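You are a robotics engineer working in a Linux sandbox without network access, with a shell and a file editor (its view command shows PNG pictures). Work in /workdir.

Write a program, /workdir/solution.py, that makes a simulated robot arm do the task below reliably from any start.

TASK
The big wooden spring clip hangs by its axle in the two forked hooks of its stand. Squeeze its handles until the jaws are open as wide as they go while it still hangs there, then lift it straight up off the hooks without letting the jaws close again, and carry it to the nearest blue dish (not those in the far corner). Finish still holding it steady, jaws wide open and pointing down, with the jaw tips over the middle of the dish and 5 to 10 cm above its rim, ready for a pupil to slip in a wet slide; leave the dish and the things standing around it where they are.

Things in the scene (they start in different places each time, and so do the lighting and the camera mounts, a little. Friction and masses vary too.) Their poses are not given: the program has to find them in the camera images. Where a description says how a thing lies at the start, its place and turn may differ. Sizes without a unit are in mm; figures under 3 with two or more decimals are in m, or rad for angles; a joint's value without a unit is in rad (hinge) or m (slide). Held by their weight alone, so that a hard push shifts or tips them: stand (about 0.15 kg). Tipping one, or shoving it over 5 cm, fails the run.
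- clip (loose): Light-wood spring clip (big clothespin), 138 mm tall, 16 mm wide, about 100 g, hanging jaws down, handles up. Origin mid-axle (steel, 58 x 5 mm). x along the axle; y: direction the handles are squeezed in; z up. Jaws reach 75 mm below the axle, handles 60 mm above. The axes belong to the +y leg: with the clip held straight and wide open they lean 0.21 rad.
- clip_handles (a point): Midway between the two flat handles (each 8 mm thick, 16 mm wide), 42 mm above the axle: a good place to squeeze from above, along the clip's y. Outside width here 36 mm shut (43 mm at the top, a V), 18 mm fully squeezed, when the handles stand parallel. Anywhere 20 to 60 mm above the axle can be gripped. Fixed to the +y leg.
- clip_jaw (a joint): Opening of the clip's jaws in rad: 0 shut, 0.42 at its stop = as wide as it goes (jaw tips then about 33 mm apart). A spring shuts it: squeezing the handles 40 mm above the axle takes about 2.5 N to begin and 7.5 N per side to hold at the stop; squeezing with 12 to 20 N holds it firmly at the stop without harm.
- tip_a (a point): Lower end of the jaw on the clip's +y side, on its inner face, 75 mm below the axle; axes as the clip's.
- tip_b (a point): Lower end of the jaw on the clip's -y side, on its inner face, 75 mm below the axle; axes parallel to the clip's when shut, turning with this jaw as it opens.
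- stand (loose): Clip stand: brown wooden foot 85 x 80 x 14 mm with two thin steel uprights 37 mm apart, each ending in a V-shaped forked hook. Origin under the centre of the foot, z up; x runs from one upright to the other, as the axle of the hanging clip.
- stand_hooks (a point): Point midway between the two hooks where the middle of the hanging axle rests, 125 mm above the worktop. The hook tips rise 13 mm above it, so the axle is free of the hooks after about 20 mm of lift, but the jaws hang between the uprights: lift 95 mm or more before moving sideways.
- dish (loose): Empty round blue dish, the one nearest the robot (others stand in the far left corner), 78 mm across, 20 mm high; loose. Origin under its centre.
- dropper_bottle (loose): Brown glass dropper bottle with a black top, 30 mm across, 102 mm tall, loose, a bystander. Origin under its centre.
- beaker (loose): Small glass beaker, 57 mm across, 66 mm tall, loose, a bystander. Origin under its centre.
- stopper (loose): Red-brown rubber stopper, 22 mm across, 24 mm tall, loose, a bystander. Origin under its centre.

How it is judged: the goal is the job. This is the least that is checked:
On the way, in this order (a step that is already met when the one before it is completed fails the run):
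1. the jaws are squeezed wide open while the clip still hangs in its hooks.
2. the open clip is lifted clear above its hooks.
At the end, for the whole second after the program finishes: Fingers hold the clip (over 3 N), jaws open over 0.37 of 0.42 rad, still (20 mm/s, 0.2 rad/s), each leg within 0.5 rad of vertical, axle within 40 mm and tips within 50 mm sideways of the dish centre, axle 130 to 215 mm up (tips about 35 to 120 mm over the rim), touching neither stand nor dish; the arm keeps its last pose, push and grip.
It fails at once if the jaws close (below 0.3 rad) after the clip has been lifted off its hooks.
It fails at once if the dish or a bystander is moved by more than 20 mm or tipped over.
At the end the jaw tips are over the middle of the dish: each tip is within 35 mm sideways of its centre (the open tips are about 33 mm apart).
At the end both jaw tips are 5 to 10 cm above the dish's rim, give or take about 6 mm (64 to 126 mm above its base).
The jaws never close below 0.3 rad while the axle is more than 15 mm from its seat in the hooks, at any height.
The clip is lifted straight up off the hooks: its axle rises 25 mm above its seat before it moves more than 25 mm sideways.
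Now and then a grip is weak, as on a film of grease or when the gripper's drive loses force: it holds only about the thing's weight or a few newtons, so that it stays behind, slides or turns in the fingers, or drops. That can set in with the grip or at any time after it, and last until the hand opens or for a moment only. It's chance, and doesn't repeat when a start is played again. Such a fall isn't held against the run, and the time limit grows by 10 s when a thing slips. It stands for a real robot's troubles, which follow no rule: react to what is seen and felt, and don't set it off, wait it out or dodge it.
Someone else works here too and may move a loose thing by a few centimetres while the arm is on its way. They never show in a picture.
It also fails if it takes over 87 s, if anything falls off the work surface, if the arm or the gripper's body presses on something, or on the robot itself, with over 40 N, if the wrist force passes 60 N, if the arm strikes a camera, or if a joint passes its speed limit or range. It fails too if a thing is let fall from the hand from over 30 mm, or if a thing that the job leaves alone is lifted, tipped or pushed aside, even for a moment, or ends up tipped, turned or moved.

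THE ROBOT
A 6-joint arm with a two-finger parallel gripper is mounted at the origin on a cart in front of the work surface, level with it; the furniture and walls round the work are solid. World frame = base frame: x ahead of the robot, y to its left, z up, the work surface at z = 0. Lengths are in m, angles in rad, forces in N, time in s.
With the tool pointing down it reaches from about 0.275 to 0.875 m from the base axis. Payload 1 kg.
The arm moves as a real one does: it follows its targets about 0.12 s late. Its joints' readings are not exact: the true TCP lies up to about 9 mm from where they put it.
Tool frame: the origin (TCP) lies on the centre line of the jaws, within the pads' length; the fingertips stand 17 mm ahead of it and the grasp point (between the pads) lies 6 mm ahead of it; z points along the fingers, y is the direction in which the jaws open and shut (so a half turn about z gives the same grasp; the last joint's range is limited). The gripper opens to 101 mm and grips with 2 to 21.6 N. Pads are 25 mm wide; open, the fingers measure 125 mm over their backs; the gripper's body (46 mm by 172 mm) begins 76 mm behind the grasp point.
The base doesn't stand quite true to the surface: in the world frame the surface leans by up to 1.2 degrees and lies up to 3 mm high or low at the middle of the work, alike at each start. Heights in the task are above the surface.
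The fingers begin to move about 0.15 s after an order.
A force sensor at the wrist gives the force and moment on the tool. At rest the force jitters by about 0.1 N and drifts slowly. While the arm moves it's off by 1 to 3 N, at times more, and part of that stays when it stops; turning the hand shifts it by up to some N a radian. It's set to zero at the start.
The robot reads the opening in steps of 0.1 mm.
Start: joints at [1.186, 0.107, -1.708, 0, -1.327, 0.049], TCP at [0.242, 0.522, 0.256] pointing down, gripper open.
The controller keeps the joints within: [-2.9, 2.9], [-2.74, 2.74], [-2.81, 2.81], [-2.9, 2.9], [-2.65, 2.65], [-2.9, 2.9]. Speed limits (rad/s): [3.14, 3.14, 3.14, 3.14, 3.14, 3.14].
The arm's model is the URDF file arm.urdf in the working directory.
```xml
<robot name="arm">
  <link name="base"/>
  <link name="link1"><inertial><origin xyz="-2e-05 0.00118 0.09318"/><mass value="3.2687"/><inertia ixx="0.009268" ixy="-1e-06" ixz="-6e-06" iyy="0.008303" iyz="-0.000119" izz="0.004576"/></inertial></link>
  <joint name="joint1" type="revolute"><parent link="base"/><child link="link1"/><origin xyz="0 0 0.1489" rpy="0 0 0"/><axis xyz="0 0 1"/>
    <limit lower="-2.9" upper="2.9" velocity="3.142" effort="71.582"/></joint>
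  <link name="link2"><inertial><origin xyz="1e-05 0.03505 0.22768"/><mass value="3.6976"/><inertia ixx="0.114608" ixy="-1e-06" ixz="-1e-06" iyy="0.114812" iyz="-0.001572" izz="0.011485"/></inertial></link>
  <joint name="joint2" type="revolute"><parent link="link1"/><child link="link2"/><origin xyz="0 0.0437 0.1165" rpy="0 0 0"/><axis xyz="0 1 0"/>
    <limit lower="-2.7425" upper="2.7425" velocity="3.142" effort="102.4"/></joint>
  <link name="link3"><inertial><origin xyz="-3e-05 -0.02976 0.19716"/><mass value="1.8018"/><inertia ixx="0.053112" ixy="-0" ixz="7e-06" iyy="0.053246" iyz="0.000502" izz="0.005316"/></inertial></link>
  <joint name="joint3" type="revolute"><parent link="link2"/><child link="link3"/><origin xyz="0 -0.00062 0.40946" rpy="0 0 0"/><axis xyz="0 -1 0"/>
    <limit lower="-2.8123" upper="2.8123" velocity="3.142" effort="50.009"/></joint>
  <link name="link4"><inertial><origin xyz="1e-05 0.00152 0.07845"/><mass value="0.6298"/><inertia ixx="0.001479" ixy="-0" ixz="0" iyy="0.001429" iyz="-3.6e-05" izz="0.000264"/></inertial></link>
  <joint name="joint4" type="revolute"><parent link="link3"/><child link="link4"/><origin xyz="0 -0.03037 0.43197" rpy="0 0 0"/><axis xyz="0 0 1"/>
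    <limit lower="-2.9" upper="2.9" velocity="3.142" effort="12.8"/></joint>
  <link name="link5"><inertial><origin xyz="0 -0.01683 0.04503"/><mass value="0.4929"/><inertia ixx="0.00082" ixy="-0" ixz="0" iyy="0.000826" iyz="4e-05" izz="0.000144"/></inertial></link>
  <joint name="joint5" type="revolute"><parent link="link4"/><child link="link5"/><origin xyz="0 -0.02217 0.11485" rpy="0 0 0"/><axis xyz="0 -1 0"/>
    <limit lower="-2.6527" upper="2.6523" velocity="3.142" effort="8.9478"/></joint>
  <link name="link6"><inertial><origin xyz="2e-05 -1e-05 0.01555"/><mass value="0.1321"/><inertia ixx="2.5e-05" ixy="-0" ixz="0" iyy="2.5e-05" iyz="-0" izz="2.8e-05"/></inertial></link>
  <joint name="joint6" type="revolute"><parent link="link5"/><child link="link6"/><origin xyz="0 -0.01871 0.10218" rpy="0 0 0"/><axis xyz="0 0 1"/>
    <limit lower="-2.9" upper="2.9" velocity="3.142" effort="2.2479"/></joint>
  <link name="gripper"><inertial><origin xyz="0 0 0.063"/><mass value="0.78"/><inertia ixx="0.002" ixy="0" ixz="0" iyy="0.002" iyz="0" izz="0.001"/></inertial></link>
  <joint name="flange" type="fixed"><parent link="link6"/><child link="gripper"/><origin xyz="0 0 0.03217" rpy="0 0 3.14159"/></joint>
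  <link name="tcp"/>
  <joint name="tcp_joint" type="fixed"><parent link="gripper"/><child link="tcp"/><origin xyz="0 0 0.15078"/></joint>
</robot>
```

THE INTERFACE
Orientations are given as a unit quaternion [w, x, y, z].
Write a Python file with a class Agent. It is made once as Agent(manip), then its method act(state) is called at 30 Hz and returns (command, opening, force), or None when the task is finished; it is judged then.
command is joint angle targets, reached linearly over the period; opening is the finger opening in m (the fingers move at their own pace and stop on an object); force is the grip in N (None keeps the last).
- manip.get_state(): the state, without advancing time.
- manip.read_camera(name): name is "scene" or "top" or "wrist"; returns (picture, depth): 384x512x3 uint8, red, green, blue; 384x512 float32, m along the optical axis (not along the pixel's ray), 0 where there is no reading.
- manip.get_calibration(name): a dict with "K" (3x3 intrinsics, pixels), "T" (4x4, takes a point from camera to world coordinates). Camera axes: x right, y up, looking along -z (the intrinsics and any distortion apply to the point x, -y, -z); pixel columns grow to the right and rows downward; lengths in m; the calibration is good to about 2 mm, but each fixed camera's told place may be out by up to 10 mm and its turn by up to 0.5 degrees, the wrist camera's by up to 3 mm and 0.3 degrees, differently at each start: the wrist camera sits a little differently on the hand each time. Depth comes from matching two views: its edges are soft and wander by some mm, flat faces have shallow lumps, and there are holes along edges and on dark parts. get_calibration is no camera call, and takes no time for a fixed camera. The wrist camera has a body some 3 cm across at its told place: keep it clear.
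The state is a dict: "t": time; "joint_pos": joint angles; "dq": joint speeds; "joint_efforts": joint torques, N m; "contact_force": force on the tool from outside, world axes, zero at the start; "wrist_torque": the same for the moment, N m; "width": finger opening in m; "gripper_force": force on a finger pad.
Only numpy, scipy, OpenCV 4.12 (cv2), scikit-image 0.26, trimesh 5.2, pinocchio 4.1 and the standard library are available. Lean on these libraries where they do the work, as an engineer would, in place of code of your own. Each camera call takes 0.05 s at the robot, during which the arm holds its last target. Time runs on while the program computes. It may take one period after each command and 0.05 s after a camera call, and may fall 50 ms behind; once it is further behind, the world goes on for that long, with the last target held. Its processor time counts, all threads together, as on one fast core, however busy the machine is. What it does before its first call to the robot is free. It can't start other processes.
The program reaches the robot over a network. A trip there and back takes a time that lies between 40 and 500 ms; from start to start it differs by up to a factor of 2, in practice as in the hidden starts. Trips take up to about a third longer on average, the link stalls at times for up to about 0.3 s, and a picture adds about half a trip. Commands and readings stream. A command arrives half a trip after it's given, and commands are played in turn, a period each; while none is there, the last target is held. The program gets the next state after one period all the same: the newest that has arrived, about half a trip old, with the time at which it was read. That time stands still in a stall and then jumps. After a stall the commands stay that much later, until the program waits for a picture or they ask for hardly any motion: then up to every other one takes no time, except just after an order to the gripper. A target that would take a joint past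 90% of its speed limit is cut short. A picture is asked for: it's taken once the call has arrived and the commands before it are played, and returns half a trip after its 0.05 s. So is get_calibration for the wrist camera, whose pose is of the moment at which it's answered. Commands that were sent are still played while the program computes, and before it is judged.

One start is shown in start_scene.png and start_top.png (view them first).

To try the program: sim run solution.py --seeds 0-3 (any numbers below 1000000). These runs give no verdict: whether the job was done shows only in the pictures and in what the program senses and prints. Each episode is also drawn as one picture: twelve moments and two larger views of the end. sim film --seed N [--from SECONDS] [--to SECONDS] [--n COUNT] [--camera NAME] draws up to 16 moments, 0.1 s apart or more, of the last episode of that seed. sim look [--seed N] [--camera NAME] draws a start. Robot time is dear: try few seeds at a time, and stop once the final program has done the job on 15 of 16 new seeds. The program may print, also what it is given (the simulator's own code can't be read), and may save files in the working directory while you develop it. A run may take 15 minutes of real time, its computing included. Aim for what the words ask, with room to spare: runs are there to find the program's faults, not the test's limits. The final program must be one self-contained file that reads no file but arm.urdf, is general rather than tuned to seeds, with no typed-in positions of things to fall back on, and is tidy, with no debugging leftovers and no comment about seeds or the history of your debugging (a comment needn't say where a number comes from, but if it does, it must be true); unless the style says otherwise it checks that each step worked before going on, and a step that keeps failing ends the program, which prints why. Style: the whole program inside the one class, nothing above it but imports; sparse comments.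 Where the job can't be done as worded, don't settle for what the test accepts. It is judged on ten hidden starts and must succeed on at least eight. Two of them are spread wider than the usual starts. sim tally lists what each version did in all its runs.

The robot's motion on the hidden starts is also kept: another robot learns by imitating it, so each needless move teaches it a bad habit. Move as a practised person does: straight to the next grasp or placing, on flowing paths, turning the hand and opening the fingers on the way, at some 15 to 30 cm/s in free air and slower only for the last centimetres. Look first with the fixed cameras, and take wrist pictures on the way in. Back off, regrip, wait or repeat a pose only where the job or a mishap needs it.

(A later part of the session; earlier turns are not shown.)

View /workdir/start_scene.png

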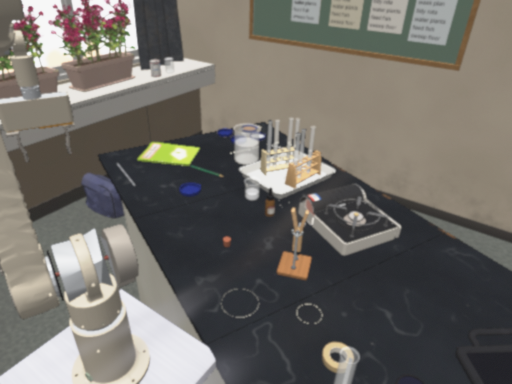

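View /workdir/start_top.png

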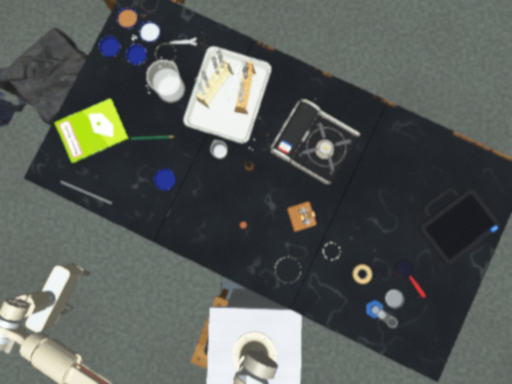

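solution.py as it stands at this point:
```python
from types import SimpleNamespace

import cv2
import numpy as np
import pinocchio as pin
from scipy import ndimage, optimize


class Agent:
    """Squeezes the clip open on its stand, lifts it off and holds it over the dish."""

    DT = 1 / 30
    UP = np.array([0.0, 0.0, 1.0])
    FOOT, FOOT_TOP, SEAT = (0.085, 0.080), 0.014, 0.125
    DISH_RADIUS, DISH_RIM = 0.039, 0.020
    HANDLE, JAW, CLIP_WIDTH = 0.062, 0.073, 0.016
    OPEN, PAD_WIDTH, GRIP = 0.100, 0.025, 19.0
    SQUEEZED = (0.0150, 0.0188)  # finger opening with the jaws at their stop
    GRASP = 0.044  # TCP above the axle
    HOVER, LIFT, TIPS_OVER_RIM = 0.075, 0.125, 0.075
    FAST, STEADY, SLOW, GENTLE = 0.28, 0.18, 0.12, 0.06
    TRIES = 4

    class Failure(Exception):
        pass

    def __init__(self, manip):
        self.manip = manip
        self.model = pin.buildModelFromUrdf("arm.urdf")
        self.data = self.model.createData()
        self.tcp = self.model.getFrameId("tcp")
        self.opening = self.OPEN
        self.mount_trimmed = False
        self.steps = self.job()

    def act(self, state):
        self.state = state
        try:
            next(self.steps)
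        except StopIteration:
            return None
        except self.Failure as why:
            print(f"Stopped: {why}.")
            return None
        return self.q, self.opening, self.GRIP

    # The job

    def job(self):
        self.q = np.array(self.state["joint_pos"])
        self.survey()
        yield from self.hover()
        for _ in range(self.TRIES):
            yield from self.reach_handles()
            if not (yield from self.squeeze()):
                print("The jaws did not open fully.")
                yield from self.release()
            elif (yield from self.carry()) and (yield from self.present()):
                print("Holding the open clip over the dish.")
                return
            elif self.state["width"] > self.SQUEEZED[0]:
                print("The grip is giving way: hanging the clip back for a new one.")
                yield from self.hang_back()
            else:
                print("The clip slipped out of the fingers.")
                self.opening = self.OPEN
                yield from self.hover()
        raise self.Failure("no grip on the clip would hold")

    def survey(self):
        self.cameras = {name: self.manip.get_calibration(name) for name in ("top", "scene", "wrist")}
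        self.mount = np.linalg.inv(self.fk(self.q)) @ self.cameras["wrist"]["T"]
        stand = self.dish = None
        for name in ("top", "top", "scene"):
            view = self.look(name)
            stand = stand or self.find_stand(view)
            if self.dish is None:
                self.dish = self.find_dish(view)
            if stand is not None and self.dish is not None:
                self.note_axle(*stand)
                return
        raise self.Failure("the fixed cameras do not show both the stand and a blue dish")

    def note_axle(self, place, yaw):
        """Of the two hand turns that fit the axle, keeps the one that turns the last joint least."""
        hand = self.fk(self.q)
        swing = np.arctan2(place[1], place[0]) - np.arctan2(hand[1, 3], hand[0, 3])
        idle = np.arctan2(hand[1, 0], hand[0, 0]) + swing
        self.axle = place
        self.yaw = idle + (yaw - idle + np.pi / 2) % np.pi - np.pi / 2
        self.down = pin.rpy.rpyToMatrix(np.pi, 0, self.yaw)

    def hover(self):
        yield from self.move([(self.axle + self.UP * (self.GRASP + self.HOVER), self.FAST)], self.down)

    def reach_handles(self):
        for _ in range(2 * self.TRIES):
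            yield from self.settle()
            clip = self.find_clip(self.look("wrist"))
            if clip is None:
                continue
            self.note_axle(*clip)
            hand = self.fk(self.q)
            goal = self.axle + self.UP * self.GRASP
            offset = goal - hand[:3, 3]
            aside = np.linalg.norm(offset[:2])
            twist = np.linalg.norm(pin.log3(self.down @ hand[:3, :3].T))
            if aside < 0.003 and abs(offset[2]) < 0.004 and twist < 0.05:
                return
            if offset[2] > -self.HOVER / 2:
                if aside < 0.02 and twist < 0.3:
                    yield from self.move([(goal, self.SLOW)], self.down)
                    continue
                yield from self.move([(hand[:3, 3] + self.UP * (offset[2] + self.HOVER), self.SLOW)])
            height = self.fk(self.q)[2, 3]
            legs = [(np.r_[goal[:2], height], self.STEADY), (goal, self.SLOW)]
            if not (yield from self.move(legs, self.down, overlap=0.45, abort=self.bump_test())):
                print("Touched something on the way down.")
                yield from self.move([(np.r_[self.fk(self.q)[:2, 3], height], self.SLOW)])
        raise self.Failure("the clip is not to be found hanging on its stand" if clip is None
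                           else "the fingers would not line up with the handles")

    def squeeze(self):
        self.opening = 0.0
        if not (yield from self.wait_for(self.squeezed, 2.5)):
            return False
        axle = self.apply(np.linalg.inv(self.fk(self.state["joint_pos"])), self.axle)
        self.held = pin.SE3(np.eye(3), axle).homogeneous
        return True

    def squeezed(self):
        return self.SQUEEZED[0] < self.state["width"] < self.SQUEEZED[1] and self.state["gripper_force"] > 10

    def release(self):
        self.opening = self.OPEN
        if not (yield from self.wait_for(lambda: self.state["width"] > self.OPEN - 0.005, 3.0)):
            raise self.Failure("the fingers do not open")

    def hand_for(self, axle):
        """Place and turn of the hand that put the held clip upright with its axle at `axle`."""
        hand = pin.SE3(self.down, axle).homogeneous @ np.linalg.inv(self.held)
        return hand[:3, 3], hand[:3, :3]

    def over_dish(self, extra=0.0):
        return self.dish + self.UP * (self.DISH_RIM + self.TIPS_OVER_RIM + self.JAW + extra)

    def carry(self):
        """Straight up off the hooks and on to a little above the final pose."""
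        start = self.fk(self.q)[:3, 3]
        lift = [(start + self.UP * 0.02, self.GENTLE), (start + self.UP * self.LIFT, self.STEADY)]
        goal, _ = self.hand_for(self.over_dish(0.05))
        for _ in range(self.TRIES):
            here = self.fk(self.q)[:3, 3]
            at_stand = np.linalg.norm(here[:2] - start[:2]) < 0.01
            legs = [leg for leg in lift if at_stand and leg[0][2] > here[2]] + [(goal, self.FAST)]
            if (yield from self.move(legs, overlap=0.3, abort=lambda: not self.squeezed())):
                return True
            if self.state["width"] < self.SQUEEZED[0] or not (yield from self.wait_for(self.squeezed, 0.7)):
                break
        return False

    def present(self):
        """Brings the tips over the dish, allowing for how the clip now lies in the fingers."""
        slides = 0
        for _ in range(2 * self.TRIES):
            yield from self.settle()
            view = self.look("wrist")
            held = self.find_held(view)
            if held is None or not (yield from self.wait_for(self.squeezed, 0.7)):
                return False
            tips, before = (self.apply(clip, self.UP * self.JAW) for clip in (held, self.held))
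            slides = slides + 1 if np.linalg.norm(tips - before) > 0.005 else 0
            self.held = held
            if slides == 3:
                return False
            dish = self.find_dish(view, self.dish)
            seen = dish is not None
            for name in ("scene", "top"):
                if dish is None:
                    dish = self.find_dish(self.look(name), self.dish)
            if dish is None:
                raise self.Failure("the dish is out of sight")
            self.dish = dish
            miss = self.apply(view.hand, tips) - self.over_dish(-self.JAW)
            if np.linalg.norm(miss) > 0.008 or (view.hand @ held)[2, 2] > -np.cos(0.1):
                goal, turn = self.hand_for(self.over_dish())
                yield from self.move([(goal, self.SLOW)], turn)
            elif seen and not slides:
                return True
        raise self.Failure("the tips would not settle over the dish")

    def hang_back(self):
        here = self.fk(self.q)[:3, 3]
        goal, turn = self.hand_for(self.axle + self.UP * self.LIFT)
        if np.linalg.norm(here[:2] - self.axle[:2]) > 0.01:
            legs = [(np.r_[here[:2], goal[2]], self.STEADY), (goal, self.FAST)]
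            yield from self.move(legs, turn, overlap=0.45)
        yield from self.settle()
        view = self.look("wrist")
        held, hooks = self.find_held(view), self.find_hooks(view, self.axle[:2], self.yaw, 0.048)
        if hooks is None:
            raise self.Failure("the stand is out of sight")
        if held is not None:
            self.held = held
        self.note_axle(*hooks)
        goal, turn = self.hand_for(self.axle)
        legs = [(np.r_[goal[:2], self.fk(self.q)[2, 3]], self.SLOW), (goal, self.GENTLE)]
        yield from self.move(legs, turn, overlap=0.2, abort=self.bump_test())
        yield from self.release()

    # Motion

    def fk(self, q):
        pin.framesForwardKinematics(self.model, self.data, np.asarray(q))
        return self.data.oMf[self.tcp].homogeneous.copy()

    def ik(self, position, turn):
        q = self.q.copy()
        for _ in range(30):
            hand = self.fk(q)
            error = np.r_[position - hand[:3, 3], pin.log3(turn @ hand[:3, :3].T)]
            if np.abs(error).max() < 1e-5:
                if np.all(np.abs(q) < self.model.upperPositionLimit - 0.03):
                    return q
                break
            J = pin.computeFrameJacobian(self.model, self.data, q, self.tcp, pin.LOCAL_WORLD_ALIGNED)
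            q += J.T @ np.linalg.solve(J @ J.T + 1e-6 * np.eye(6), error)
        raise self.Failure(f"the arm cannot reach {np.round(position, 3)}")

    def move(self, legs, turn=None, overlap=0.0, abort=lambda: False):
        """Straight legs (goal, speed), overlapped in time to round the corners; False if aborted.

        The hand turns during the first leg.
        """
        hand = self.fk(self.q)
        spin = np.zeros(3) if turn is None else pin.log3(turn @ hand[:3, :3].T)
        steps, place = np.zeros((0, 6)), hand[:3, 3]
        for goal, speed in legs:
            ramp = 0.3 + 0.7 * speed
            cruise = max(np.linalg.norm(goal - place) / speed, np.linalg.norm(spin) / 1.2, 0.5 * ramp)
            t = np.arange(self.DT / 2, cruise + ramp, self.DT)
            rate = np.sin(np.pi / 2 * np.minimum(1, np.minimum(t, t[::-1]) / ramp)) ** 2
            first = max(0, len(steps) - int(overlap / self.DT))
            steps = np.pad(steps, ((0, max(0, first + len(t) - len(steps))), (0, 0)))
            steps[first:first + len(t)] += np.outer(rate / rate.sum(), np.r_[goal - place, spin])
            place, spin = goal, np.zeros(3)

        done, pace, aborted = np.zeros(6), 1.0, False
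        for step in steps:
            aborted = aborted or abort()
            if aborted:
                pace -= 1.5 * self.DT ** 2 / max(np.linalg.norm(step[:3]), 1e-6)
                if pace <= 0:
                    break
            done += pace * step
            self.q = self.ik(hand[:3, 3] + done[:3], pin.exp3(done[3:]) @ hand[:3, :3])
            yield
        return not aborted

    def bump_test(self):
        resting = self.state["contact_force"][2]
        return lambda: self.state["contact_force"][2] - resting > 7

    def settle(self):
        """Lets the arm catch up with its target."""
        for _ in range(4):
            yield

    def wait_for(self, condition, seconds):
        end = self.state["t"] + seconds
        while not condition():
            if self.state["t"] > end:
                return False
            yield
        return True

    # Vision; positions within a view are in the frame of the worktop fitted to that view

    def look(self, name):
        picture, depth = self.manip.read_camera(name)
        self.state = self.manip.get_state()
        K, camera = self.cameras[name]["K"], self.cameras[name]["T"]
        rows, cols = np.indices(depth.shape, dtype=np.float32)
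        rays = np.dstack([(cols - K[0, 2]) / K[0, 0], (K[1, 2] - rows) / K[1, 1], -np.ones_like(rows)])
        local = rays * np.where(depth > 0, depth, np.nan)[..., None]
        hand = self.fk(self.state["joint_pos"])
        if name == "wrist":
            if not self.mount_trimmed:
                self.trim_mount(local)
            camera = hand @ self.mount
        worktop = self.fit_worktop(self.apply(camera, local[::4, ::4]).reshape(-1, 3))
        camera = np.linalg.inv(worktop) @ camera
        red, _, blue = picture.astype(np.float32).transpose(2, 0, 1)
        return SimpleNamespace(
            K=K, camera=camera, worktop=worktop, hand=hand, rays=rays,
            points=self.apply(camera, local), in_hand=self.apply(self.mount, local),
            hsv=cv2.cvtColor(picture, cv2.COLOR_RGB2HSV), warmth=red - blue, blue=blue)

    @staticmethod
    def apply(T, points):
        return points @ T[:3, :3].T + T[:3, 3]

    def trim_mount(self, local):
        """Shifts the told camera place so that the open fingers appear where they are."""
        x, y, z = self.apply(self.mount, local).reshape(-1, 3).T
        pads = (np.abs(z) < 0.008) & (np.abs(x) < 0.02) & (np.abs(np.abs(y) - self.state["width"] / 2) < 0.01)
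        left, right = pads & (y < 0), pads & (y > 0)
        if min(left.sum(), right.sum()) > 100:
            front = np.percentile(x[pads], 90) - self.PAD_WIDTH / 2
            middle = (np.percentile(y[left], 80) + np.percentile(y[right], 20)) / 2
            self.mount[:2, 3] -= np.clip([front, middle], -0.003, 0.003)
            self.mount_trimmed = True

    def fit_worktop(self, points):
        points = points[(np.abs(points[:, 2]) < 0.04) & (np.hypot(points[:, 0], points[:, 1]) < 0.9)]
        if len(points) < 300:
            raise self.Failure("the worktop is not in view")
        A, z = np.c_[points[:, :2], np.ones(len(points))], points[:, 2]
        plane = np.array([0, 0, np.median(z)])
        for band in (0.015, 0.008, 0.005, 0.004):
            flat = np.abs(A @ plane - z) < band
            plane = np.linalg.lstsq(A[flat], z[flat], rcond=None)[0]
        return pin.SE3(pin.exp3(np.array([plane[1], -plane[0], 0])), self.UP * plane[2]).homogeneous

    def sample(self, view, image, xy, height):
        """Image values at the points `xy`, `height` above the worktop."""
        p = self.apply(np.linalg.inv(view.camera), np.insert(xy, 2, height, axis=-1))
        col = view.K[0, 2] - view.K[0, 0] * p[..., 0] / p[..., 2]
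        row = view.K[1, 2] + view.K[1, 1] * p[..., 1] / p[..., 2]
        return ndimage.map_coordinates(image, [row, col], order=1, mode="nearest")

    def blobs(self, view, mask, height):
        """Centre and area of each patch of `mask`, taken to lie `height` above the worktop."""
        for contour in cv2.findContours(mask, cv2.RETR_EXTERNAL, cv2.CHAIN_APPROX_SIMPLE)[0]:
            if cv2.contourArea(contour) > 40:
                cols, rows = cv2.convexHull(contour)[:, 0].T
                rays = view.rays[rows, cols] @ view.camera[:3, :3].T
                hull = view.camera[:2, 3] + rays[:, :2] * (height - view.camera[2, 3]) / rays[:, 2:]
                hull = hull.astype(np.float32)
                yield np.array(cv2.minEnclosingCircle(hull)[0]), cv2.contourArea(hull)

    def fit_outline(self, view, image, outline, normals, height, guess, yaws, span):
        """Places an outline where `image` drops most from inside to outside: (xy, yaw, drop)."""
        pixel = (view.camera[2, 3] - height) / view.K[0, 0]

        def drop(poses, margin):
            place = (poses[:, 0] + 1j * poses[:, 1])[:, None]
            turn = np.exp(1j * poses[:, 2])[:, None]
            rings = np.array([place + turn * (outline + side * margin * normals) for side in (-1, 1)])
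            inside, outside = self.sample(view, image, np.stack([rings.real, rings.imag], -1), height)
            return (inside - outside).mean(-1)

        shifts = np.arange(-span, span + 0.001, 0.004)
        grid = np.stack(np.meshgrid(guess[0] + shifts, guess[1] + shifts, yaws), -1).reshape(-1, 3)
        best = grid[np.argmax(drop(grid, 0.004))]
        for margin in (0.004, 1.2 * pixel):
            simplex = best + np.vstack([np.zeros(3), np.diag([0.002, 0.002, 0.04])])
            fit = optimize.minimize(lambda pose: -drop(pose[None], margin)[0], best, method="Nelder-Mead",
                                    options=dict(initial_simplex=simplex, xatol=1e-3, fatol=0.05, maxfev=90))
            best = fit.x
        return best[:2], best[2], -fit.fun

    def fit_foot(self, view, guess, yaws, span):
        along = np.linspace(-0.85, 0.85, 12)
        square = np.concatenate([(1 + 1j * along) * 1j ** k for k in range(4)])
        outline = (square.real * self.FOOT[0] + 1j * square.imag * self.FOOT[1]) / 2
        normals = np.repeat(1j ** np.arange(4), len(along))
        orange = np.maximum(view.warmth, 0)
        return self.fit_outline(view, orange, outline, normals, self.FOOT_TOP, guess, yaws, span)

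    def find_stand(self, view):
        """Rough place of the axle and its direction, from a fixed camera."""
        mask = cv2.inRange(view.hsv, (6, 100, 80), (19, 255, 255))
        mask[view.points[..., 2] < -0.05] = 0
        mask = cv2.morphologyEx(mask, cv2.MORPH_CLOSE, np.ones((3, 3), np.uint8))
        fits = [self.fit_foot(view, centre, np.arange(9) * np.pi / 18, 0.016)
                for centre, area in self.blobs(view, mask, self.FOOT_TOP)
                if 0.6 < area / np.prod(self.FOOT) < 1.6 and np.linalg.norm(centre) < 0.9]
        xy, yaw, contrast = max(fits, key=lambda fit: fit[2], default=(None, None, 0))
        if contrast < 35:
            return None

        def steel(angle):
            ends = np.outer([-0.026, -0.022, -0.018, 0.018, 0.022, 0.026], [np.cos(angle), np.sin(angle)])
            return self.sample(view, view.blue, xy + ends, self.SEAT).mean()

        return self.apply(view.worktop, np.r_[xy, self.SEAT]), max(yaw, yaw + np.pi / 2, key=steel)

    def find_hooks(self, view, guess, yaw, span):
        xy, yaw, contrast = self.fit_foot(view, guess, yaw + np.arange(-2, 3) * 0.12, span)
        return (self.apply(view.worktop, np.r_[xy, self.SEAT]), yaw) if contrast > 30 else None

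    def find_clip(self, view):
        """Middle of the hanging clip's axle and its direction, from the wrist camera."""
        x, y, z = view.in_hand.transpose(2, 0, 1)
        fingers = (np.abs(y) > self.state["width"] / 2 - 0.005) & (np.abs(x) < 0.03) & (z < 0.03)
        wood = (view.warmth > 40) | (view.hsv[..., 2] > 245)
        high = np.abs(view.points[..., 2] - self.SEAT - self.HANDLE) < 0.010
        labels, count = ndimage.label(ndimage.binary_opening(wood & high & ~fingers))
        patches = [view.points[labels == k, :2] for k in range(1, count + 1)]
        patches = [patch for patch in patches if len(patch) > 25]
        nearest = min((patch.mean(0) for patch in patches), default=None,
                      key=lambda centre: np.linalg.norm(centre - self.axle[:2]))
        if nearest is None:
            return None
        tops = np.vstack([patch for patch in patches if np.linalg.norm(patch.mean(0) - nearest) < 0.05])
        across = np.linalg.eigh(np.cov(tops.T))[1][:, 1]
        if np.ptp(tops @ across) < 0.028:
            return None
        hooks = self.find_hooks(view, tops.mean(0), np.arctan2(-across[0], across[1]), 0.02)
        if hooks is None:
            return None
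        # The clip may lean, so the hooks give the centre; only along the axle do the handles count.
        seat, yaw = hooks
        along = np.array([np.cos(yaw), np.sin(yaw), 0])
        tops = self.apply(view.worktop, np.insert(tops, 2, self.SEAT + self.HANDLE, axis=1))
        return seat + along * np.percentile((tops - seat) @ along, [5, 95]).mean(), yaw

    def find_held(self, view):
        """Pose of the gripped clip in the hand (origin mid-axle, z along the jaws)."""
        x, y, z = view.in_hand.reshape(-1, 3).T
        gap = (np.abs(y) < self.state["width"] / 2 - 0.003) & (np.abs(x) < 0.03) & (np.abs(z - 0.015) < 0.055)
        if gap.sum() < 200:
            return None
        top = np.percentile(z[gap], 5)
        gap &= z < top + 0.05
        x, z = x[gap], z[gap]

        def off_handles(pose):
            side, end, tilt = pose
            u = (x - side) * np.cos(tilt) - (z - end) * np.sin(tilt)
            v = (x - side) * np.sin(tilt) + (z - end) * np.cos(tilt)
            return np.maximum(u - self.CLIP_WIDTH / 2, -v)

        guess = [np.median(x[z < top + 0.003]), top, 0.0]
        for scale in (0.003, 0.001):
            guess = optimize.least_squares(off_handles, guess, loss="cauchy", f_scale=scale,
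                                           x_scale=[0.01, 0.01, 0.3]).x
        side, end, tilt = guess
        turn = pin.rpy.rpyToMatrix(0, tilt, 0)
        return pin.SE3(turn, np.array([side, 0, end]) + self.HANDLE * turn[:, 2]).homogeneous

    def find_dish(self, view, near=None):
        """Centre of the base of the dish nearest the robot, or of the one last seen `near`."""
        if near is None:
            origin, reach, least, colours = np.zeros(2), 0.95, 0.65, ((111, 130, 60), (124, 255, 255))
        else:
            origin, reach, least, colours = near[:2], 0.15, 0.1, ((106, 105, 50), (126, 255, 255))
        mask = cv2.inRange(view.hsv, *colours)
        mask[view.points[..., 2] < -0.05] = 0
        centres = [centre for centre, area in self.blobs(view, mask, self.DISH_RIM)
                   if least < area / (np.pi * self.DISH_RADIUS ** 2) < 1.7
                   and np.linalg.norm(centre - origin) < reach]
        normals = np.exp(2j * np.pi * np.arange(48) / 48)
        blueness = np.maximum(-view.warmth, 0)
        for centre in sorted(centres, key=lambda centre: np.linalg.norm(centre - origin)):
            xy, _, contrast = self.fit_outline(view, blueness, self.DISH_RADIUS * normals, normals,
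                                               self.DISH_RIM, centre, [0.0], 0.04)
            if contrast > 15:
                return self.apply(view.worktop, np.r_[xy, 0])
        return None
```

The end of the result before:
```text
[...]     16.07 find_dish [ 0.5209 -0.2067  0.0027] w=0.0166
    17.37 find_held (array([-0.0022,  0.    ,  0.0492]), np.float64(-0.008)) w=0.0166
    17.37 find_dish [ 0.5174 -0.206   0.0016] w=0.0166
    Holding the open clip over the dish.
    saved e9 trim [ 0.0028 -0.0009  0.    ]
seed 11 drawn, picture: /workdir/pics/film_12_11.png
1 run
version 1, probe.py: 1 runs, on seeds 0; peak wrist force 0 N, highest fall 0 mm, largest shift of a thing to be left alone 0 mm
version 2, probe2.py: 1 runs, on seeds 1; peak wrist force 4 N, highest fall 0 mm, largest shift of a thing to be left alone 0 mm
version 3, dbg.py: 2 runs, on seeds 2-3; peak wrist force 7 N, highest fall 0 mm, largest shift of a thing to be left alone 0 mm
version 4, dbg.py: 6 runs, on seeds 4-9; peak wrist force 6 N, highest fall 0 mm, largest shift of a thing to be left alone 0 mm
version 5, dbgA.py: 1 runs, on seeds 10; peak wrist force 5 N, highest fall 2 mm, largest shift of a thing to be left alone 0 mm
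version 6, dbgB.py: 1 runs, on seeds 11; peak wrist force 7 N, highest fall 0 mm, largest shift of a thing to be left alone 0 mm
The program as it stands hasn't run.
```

```bash
cd /workdir; python - <<'E'
s=open('solution.py').read()
a=s.index("                self.note_axle(*stand)\n");b=s.index("    def squeeze(self)")
s=s[:a]+'''                break
        else:
            raise self.Failure("the fixed cameras do not show both the stand and a blue dish")
        # The heading that leaves the last joint as it is halfway between stand and dish.
        hand, halfway = self.fk(self.q), stand[0] + self.dish
        swing = np.arctan2(halfway[1], halfway[0]) - np.arctan2(hand[1, 3], hand[0, 3])
        self.yaw = np.arctan2(hand[1, 0], hand[0, 0]) + swing
        self.note_axle(*stand)

    def note_axle(self, place, yaw):
        """Of the two hand turns that fit the axle, keeps the one nearer the last."""
        self.axle = place
        self.yaw += (yaw - self.yaw + np.pi / 2) % np.pi - np.pi / 2
        self.down = pin.rpy.rpyToMatrix(np.pi, 0, self.yaw)

    def hover(self):
        here = self.fk(self.q)[:3, 3]
        goal = self.axle + self.UP * (self.GRASP + self.HOVER)
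        if goal[2] - here[2] > self.HOVER / 2:
            yield from self.move([(np.r_[here[:2], goal[2]], self.SLOW)])
        yield from self.move([(goal, self.FAST)], self.down)

    def reach_handles(self):
        """Looks and moves until the open fingers are seen centred on the handles."""
        for _ in range(2 * self.TRIES):
            yield from self.settle()
            view = self.look("wrist")
            clip = self.find_clip(view)
            if clip is None:
                hooks = self.find_hooks(view, self.axle[:2], self.yaw, 0.08)
                if hooks is not None:
                    self.note_axle(*hooks)
                    yield from self.hover()
                continue
            self.note_axle(*clip)
            hand = self.fk(self.q)
            goal = self.axle + self.UP * self.GRASP
            aside, above = np.linalg.norm(goal[:2] - hand[:2, 3]), hand[2, 3] - goal[2]
            twist = np.linalg.norm(pin.log3(self.down @ hand[:3, :3].T))
            if aside < 0.003 and abs(above) < 0.004 and twist < 0.05:
                return
            if above > self.HOVER / 2:
                legs = [(goal + self.UP * above, self.STEADY), (goal, self.SLOW)]
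                if not (yield from self.move(legs, self.down, overlap=0.45, abort=self.bump_test())):
                    print("Touched something on the way down.")
                    yield from self.hover()
            elif aside < 0.02 and twist < 0.3:
                yield from self.move([(goal, self.SLOW)], self.down)
            else:
                yield from self.hover()
        raise self.Failure("the clip is not to be seen hanging on its stand" if clip is None
                           else "the fingers would not line up with the handles")

'''+s[b:]
s=s.replace('''                print("Holding the open clip over the dish.")
''','').replace('''            elif seen and not slides:
''','''            elif seen and not slides:
                print(f"Done: tips {np.linalg.norm(miss[:2]) * 1000:.0f} mm from the dish's middle and "
                      f"{(self.TIPS_OVER_RIM + miss[2]) * 1000:.0f} mm over its rim, "
                      f"fingers {self.state['width'] * 1000:.1f} mm apart.")
''')
open('solution.py','w').write(s)
E
cat > injC.py <<'E'

Dbg=Agent
class Agent(Dbg):
    def survey(s):
        Dbg.survey(s); s.axle=s.axle+s.down@[.025,.06,0]
E
cat solution.py dbg_tail.py injC.py > dbgC.py; sim run dbgC.py --seeds 15; sim run solution.py --seeds 100-107
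```

```text
seed 15: ran (14.63 s, 0.11 s of it while the program computed)
  peaks (forces smoothed over 0.04 s; joint_speed as a share of its limit): {'wrist_N': 5.99, 'joint_speed': 0.24}
  printed:
    0.61 find_stand (array([0.4709, 0.2917, 0.129 ]), np.float64(2.5772220141278366)) w=0.1007
    0.61 find_dish [ 0.4493 -0.3219 -0.0077] w=0.1007
    3.13 find_clip None w=0.1000
    4.58 find_clip (array([0.4771, 0.2855, 0.1372]), np.float64(-0.5545677228209329)) w=0.1000
    6.39 find_clip (array([0.4775, 0.2854, 0.1366]), np.float64(-0.5556743397294472)) w=0.1000
    11.93 find_held (array([-0.0024,  0.    ,  0.048 ]), np.float64(-0.021)) w=0.0168
    11.93 find_dish [ 0.4499 -0.3302  0.0029] w=0.0168
    13.21 find_held (array([-0.0021,  0.    ,  0.048 ]), np.float64(-0.016)) w=0.0168
    13.21 find_dish [ 0.4485 -0.3296  0.0017] w=0.0168
    Done: tips 2 mm from the dish's middle and 76 mm over its rim, fingers 16.8 mm apart.
    saved e10 trim [0.0002 0.0027 0.    ]
seed 15 drawn, picture: /workdir/pics/film_13_15.png
1 run
seed 100: ran (11.67 s)
  peaks (forces smoothed over 0.04 s; joint_speed as a share of its limit): {'wrist_N': 6.63, 'joint_speed': 0.19}
  printed:
    Done: tips 3 mm from the dish's middle and 76 mm over its rim, fingers 16.6 mm apart.
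seed 101: ran (13.41 s)
  peaks (forces smoothed over 0.04 s; joint_speed as a share of its limit): {'wrist_N': 6.07, 'joint_speed': 0.21}
  printed:
    Done: tips 2 mm from the dish's middle and 76 mm over its rim, fingers 16.6 mm apart.
seed 102: ran (12.57 s)
  peaks (forces smoothed over 0.04 s; joint_speed as a share of its limit): {'wrist_N': 5.61, 'joint_speed': 0.18}
  printed:
    Done: tips 1 mm from the dish's middle and 76 mm over its rim, fingers 16.7 mm apart.
seed 103: ran (14.52 s, 0.18 s of it while the program computed)
  peaks (forces smoothed over 0.04 s; joint_speed as a share of its limit): {'wrist_N': 4.93, 'joint_speed': 0.23}
  printed:
    Done: tips 1 mm from the dish's middle and 76 mm over its rim, fingers 16.6 mm apart.
seed 104: ran (12.98 s)
  peaks (forces smoothed over 0.04 s; joint_speed as a share of its limit): {'wrist_N': 4.49, 'joint_speed': 0.2}
  printed:
    Done: tips 1 mm from the dish's middle and 75 mm over its rim, fingers 16.6 mm apart.
seed 105: ran (13.97 s, 0.12 s of it while the program computed)
  peaks (forces smoothed over 0.04 s; joint_speed as a share of its limit): {'wrist_N': 4.78, 'joint_speed': 0.18}
  printed:
    Done: tips 1 mm from the dish's middle and 75 mm over its rim, fingers 16.6 mm apart.
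seed 106: ran (13.96 s, 0.13 s of it while the program computed)
  peaks (forces smoothed over 0.04 s; joint_speed as a share of its limit): {'wrist_N': 5.79, 'joint_speed': 0.22}
  printed:
    Done: tips 2 mm from the dish's middle and 76 mm over its rim, fingers 16.6 mm apart.
seed 107: ran (14.5 s, 0.06 s of it while the program computed)
  peaks (forces smoothed over 0.04 s; joint_speed as a share of its limit): {'wrist_N': 5.29, 'joint_speed': 0.18}
  printed:
    Done: tips 0 mm from the dish's middle and 75 mm over its rim, fingers 16.6 mm apart.
seed 100 drawn, picture: /workdir/pics/film_21_100.png
seed 101 drawn, picture: /workdir/pics/film_21_101.png
seed 102 drawn, picture: /workdir/pics/film_21_102.png
seed 103 drawn, picture: /workdir/pics/film_21_103.png
seed 104 drawn, picture: /workdir/pics/film_21_104.png
seed 105 drawn, picture: /workdir/pics/film_21_105.png
seed 106 drawn, picture: /workdir/pics/film_21_106.png
seed 107 drawn, picture: /workdir/pics/film_21_107.png
8 run
```

```bash
cd /workdir; sim run solution.py --seeds 108-115 | grep -v drawn; sim tally | tail -3; python - <<'E'
import cv2,glob,numpy as np
ims=[]
for s in range(100,116):
    I=cv2.imread(glob.glob(f'pics/film_*_{s}.png')[0]);ims.append(np.hstack([cv2.resize(I[450:675,1000:1200],(267,300)),I[775:1075,190:410]]))
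cv2.imwrite('a.png',np.vstack([np.hstack(ims[i:i+4]) for i in range(0,16,4)]))
E
```

View /workdir/a.png

```text
seed 108: ran (13.19 s)
  peaks (forces smoothed over 0.04 s; joint_speed as a share of its limit): {'wrist_N': 5.38, 'joint_speed': 0.19}
  printed:
    Done: tips 0 mm from the dish's middle and 75 mm over its rim, fingers 16.6 mm apart.
seed 109: ran (15.12 s, 0.12 s of it while the program computed)
  peaks (forces smoothed over 0.04 s; joint_speed as a share of its limit): {'wrist_N': 4.89, 'joint_speed': 0.23}
  printed:
    Done: tips 2 mm from the dish's middle and 74 mm over its rim, fingers 16.6 mm apart.
seed 110: ran (13.48 s, 0.1 s of it while the program computed)
  peaks (forces smoothed over 0.04 s; joint_speed as a share of its limit): {'wrist_N': 6.18, 'joint_speed': 0.25}
  printed:
    Done: tips 1 mm from the dish's middle and 76 mm over its rim, fingers 16.6 mm apart.
seed 111: ran (12.28 s, 0.06 s of it while the program computed)
  peaks (forces smoothed over 0.04 s; joint_speed as a share of its limit): {'wrist_N': 6.42, 'joint_speed': 0.21}
  printed:
    Done: tips 2 mm from the dish's middle and 76 mm over its rim, fingers 16.6 mm apart.
seed 112: ran (12.52 s, 0.06 s of it while the program computed)
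  peaks (forces smoothed over 0.04 s; joint_speed as a share of its limit): {'wrist_N': 5.64, 'joint_speed': 0.24}
  printed:
    Done: tips 1 mm from the dish's middle and 75 mm over its rim, fingers 16.6 mm apart.
seed 113: ran (13.13 s)
  peaks (forces smoothed over 0.04 s; joint_speed as a share of its limit): {'wrist_N': 4.34, 'joint_speed': 0.16}
  printed:
    Done: tips 1 mm from the dish's middle and 76 mm over its rim, fingers 16.6 mm apart.
seed 114: ran (12.62 s)
  peaks (forces smoothed over 0.04 s; joint_speed as a share of its limit): {'wrist_N': 6.78, 'joint_speed': 0.24}
  printed:
    Done: tips 2 mm from the dish's middle and 76 mm over its rim, fingers 16.6 mm apart.
seed 115: ran (16.06 s, 0.05 s of it while the program computed)
  peaks (forces smoothed over 0.04 s; joint_speed as a share of its limit): {'wrist_N': 5.54, 'joint_speed': 0.24}
  printed:
    Done: tips 0 mm from the dish's middle and 76 mm over its rim, fingers 16.6 mm apart.
8 run
version 6, dbgB.py: 1 runs, on seeds 11; peak wrist force 7 N, highest fall 0 mm, largest shift of a thing to be left alone 0 mm
version 7, dbgC.py: 1 runs, on seeds 15; peak wrist force 6 N, highest fall 0 mm, largest shift of a thing to be left alone 0 mm
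version 8, solution.py as it stands: 16 runs, on seeds 100-115; peak wrist force 7 N, highest fall 0 mm, largest shift of a thing to be left alone 1 mm
```

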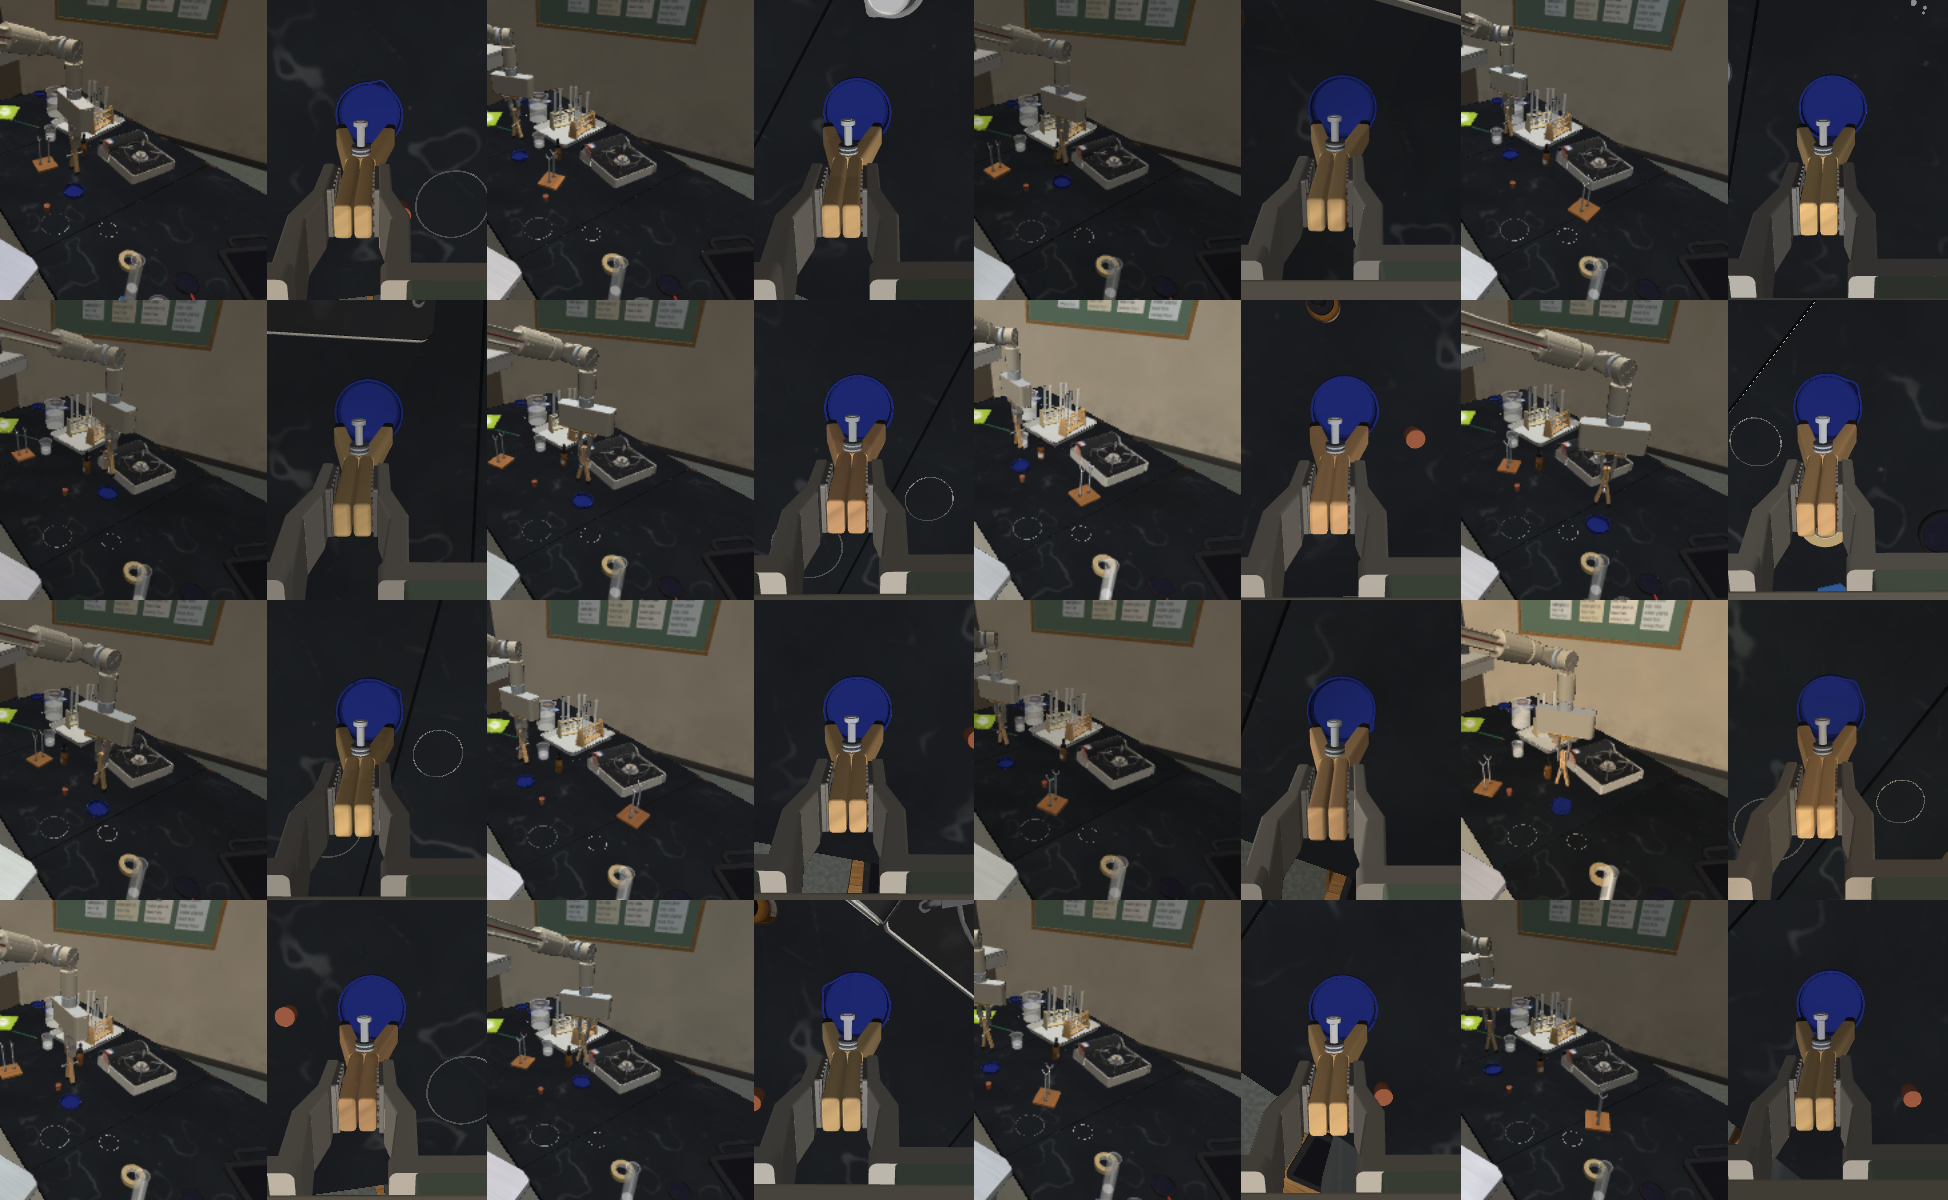

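```bash
cd /workdir; cp pics/film_*_111.png b.png; sed -n 1,125p solution.py; sed -n '/# Vision/,/def fit_worktop/p' solution.py; awk 'length>115' solution.py
```

View /workdir/b.png

```text
from types import SimpleNamespace

import cv2
import numpy as np
import pinocchio as pin
from scipy import ndimage, optimize


class Agent:
    """Squeezes the clip open on its stand, lifts it off and holds it over the dish."""

    DT = 1 / 30
    UP = np.array([0.0, 0.0, 1.0])
    FOOT, FOOT_TOP, SEAT = (0.085, 0.080), 0.014, 0.125
    DISH_RADIUS, DISH_RIM = 0.039, 0.020
    HANDLE, JAW, CLIP_WIDTH = 0.062, 0.073, 0.016
    OPEN, PAD_WIDTH, GRIP = 0.100, 0.025, 19.0
    SQUEEZED = (0.0150, 0.0188)  # finger opening with the jaws at their stop
    GRASP = 0.044  # TCP above the axle
    HOVER, LIFT, TIPS_OVER_RIM = 0.075, 0.125, 0.075
    FAST, STEADY, SLOW, GENTLE = 0.28, 0.18, 0.12, 0.06
    TRIES = 4

    class Failure(Exception):
        pass

    def __init__(self, manip):
        self.manip = manip
        self.model = pin.buildModelFromUrdf("arm.urdf")
        self.data = self.model.createData()
        self.tcp = self.model.getFrameId("tcp")
        self.opening = self.OPEN
        self.mount_trimmed = False
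        self.steps = self.job()

    def act(self, state):
        self.state = state
        try:
            next(self.steps)
        except StopIteration:
            return None
        except self.Failure as why:
            print(f"Stopped: {why}.")
            return None
        return self.q, self.opening, self.GRIP

    # The job

    def job(self):
        self.q = np.array(self.state["joint_pos"])
        self.survey()
        yield from self.hover()
        for _ in range(self.TRIES):
            yield from self.reach_handles()
            if not (yield from self.squeeze()):
                print("The jaws did not open fully.")
                yield from self.release()
            elif (yield from self.carry()) and (yield from self.present()):
                return
            elif self.state["width"] > self.SQUEEZED[0]:
                print("The grip is giving way: hanging the clip back for a new one.")
                yield from self.hang_back()
            else:
                print("The clip slipped out of the fingers.")
                self.opening = self.OPEN
                yield from self.hover()
        raise self.Failure("no grip on the clip would hold")

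    def survey(self):
        self.cameras = {name: self.manip.get_calibration(name) for name in ("top", "scene", "wrist")}
        self.mount = np.linalg.inv(self.fk(self.q)) @ self.cameras["wrist"]["T"]
        stand = self.dish = None
        for name in ("top", "top", "scene"):
            view = self.look(name)
            stand = stand or self.find_stand(view)
            if self.dish is None:
                self.dish = self.find_dish(view)
            if stand is not None and self.dish is not None:
                break
        else:
            raise self.Failure("the fixed cameras do not show both the stand and a blue dish")
        # The heading that leaves the last joint as it is halfway between stand and dish.
        hand, halfway = self.fk(self.q), stand[0] + self.dish
        swing = np.arctan2(halfway[1], halfway[0]) - np.arctan2(hand[1, 3], hand[0, 3])
        self.yaw = np.arctan2(hand[1, 0], hand[0, 0]) + swing
        self.note_axle(*stand)

    def note_axle(self, place, yaw):
        """Of the two hand turns that fit the axle, keeps the one nearer the last."""
        self.axle = place
        self.yaw += (yaw - self.yaw + np.pi / 2) % np.pi - np.pi / 2
        self.down = pin.rpy.rpyToMatrix(np.pi, 0, self.yaw)

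    def hover(self):
        here = self.fk(self.q)[:3, 3]
        goal = self.axle + self.UP * (self.GRASP + self.HOVER)
        if goal[2] - here[2] > self.HOVER / 2:
            yield from self.move([(np.r_[here[:2], goal[2]], self.SLOW)])
        yield from self.move([(goal, self.FAST)], self.down)

    def reach_handles(self):
        """Looks and moves until the open fingers are seen centred on the handles."""
        for _ in range(2 * self.TRIES):
            yield from self.settle()
            view = self.look("wrist")
            clip = self.find_clip(view)
            if clip is None:
                hooks = self.find_hooks(view, self.axle[:2], self.yaw, 0.08)
                if hooks is not None:
                    self.note_axle(*hooks)
                    yield from self.hover()
                continue
            self.note_axle(*clip)
            hand = self.fk(self.q)
            goal = self.axle + self.UP * self.GRASP
            aside, above = np.linalg.norm(goal[:2] - hand[:2, 3]), hand[2, 3] - goal[2]
            twist = np.linalg.norm(pin.log3(self.down @ hand[:3, :3].T))
            if aside < 0.003 and abs(above) < 0.004 and twist < 0.05:
                return
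            if above > self.HOVER / 2:
                legs = [(goal + self.UP * above, self.STEADY), (goal, self.SLOW)]
                if not (yield from self.move(legs, self.down, overlap=0.45, abort=self.bump_test())):
                    print("Touched something on the way down.")
                    yield from self.hover()
            elif aside < 0.02 and twist < 0.3:
    # Vision; positions within a view are in the frame of the worktop fitted to that view

    def look(self, name):
        picture, depth = self.manip.read_camera(name)
        self.state = self.manip.get_state()
        K, camera = self.cameras[name]["K"], self.cameras[name]["T"]
        rows, cols = np.indices(depth.shape, dtype=np.float32)
        rays = np.dstack([(cols - K[0, 2]) / K[0, 0], (K[1, 2] - rows) / K[1, 1], -np.ones_like(rows)])
        local = rays * np.where(depth > 0, depth, np.nan)[..., None]
        hand = self.fk(self.state["joint_pos"])
        if name == "wrist":
            if not self.mount_trimmed:
                self.trim_mount(local)
            camera = hand @ self.mount
        worktop = self.fit_worktop(self.apply(camera, local[::4, ::4]).reshape(-1, 3))
        camera = np.linalg.inv(worktop) @ camera
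        red, _, blue = picture.astype(np.float32).transpose(2, 0, 1)
        return SimpleNamespace(
            K=K, camera=camera, worktop=worktop, hand=hand, rays=rays,
            points=self.apply(camera, local), in_hand=self.apply(self.mount, local),
            hsv=cv2.cvtColor(picture, cv2.COLOR_RGB2HSV), warmth=red - blue, blue=blue)

    @staticmethod
    def apply(T, points):
        return points @ T[:3, :3].T + T[:3, 3]

    def trim_mount(self, local):
        """Shifts the told camera place so that the open fingers appear where they are."""
        x, y, z = self.apply(self.mount, local).reshape(-1, 3).T
        pads = (np.abs(z) < 0.008) & (np.abs(x) < 0.02) & (np.abs(np.abs(y) - self.state["width"] / 2) < 0.01)
        left, right = pads & (y < 0), pads & (y > 0)
        if min(left.sum(), right.sum()) > 100:
            front = np.percentile(x[pads], 90) - self.PAD_WIDTH / 2
            middle = (np.percentile(y[left], 80) + np.percentile(y[right], 20)) / 2
            self.mount[:2, 3] -= np.clip([front, middle], -0.003, 0.003)
            self.mount_trimmed = True

    def fit_worktop(self, points):
```

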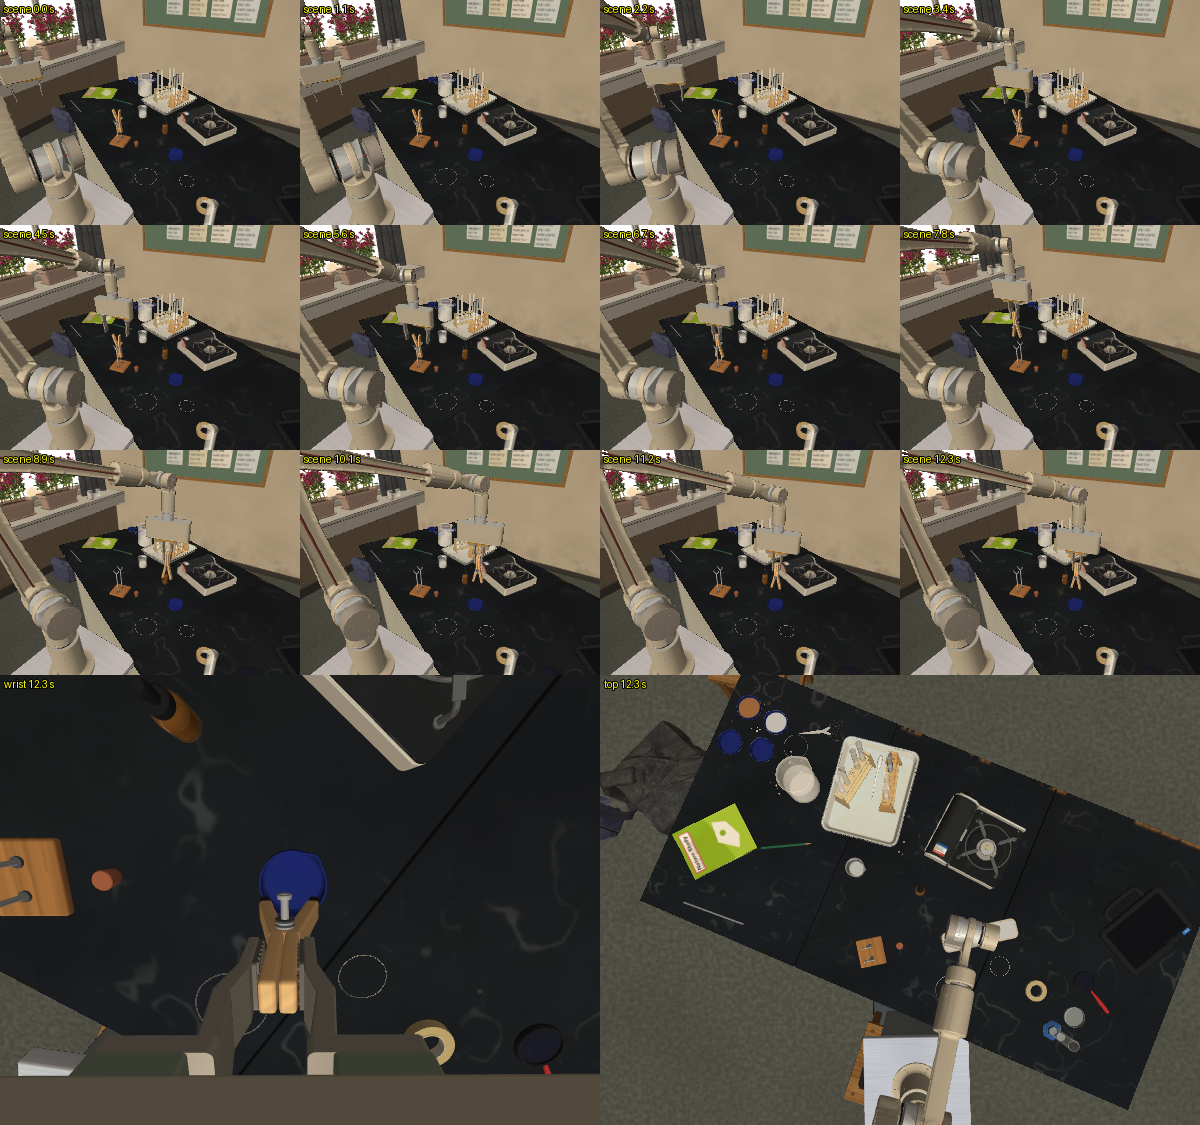

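```bash
cd /workdir; rm -rf d __pycache__ dbg*.py inj?.py t[0-9].py probe*.py off.py lg.py sh.py v.py a.png b.png; ls; sim tally | tail -1
```

```text
arm.urdf
pics
solution.py
start_scene.png
start_top.png
version 8, solution.py as it stands: 16 runs, on seeds 100-115; peak wrist force 7 N, highest fall 0 mm, largest shift of a thing to be left alone 1 mm
```

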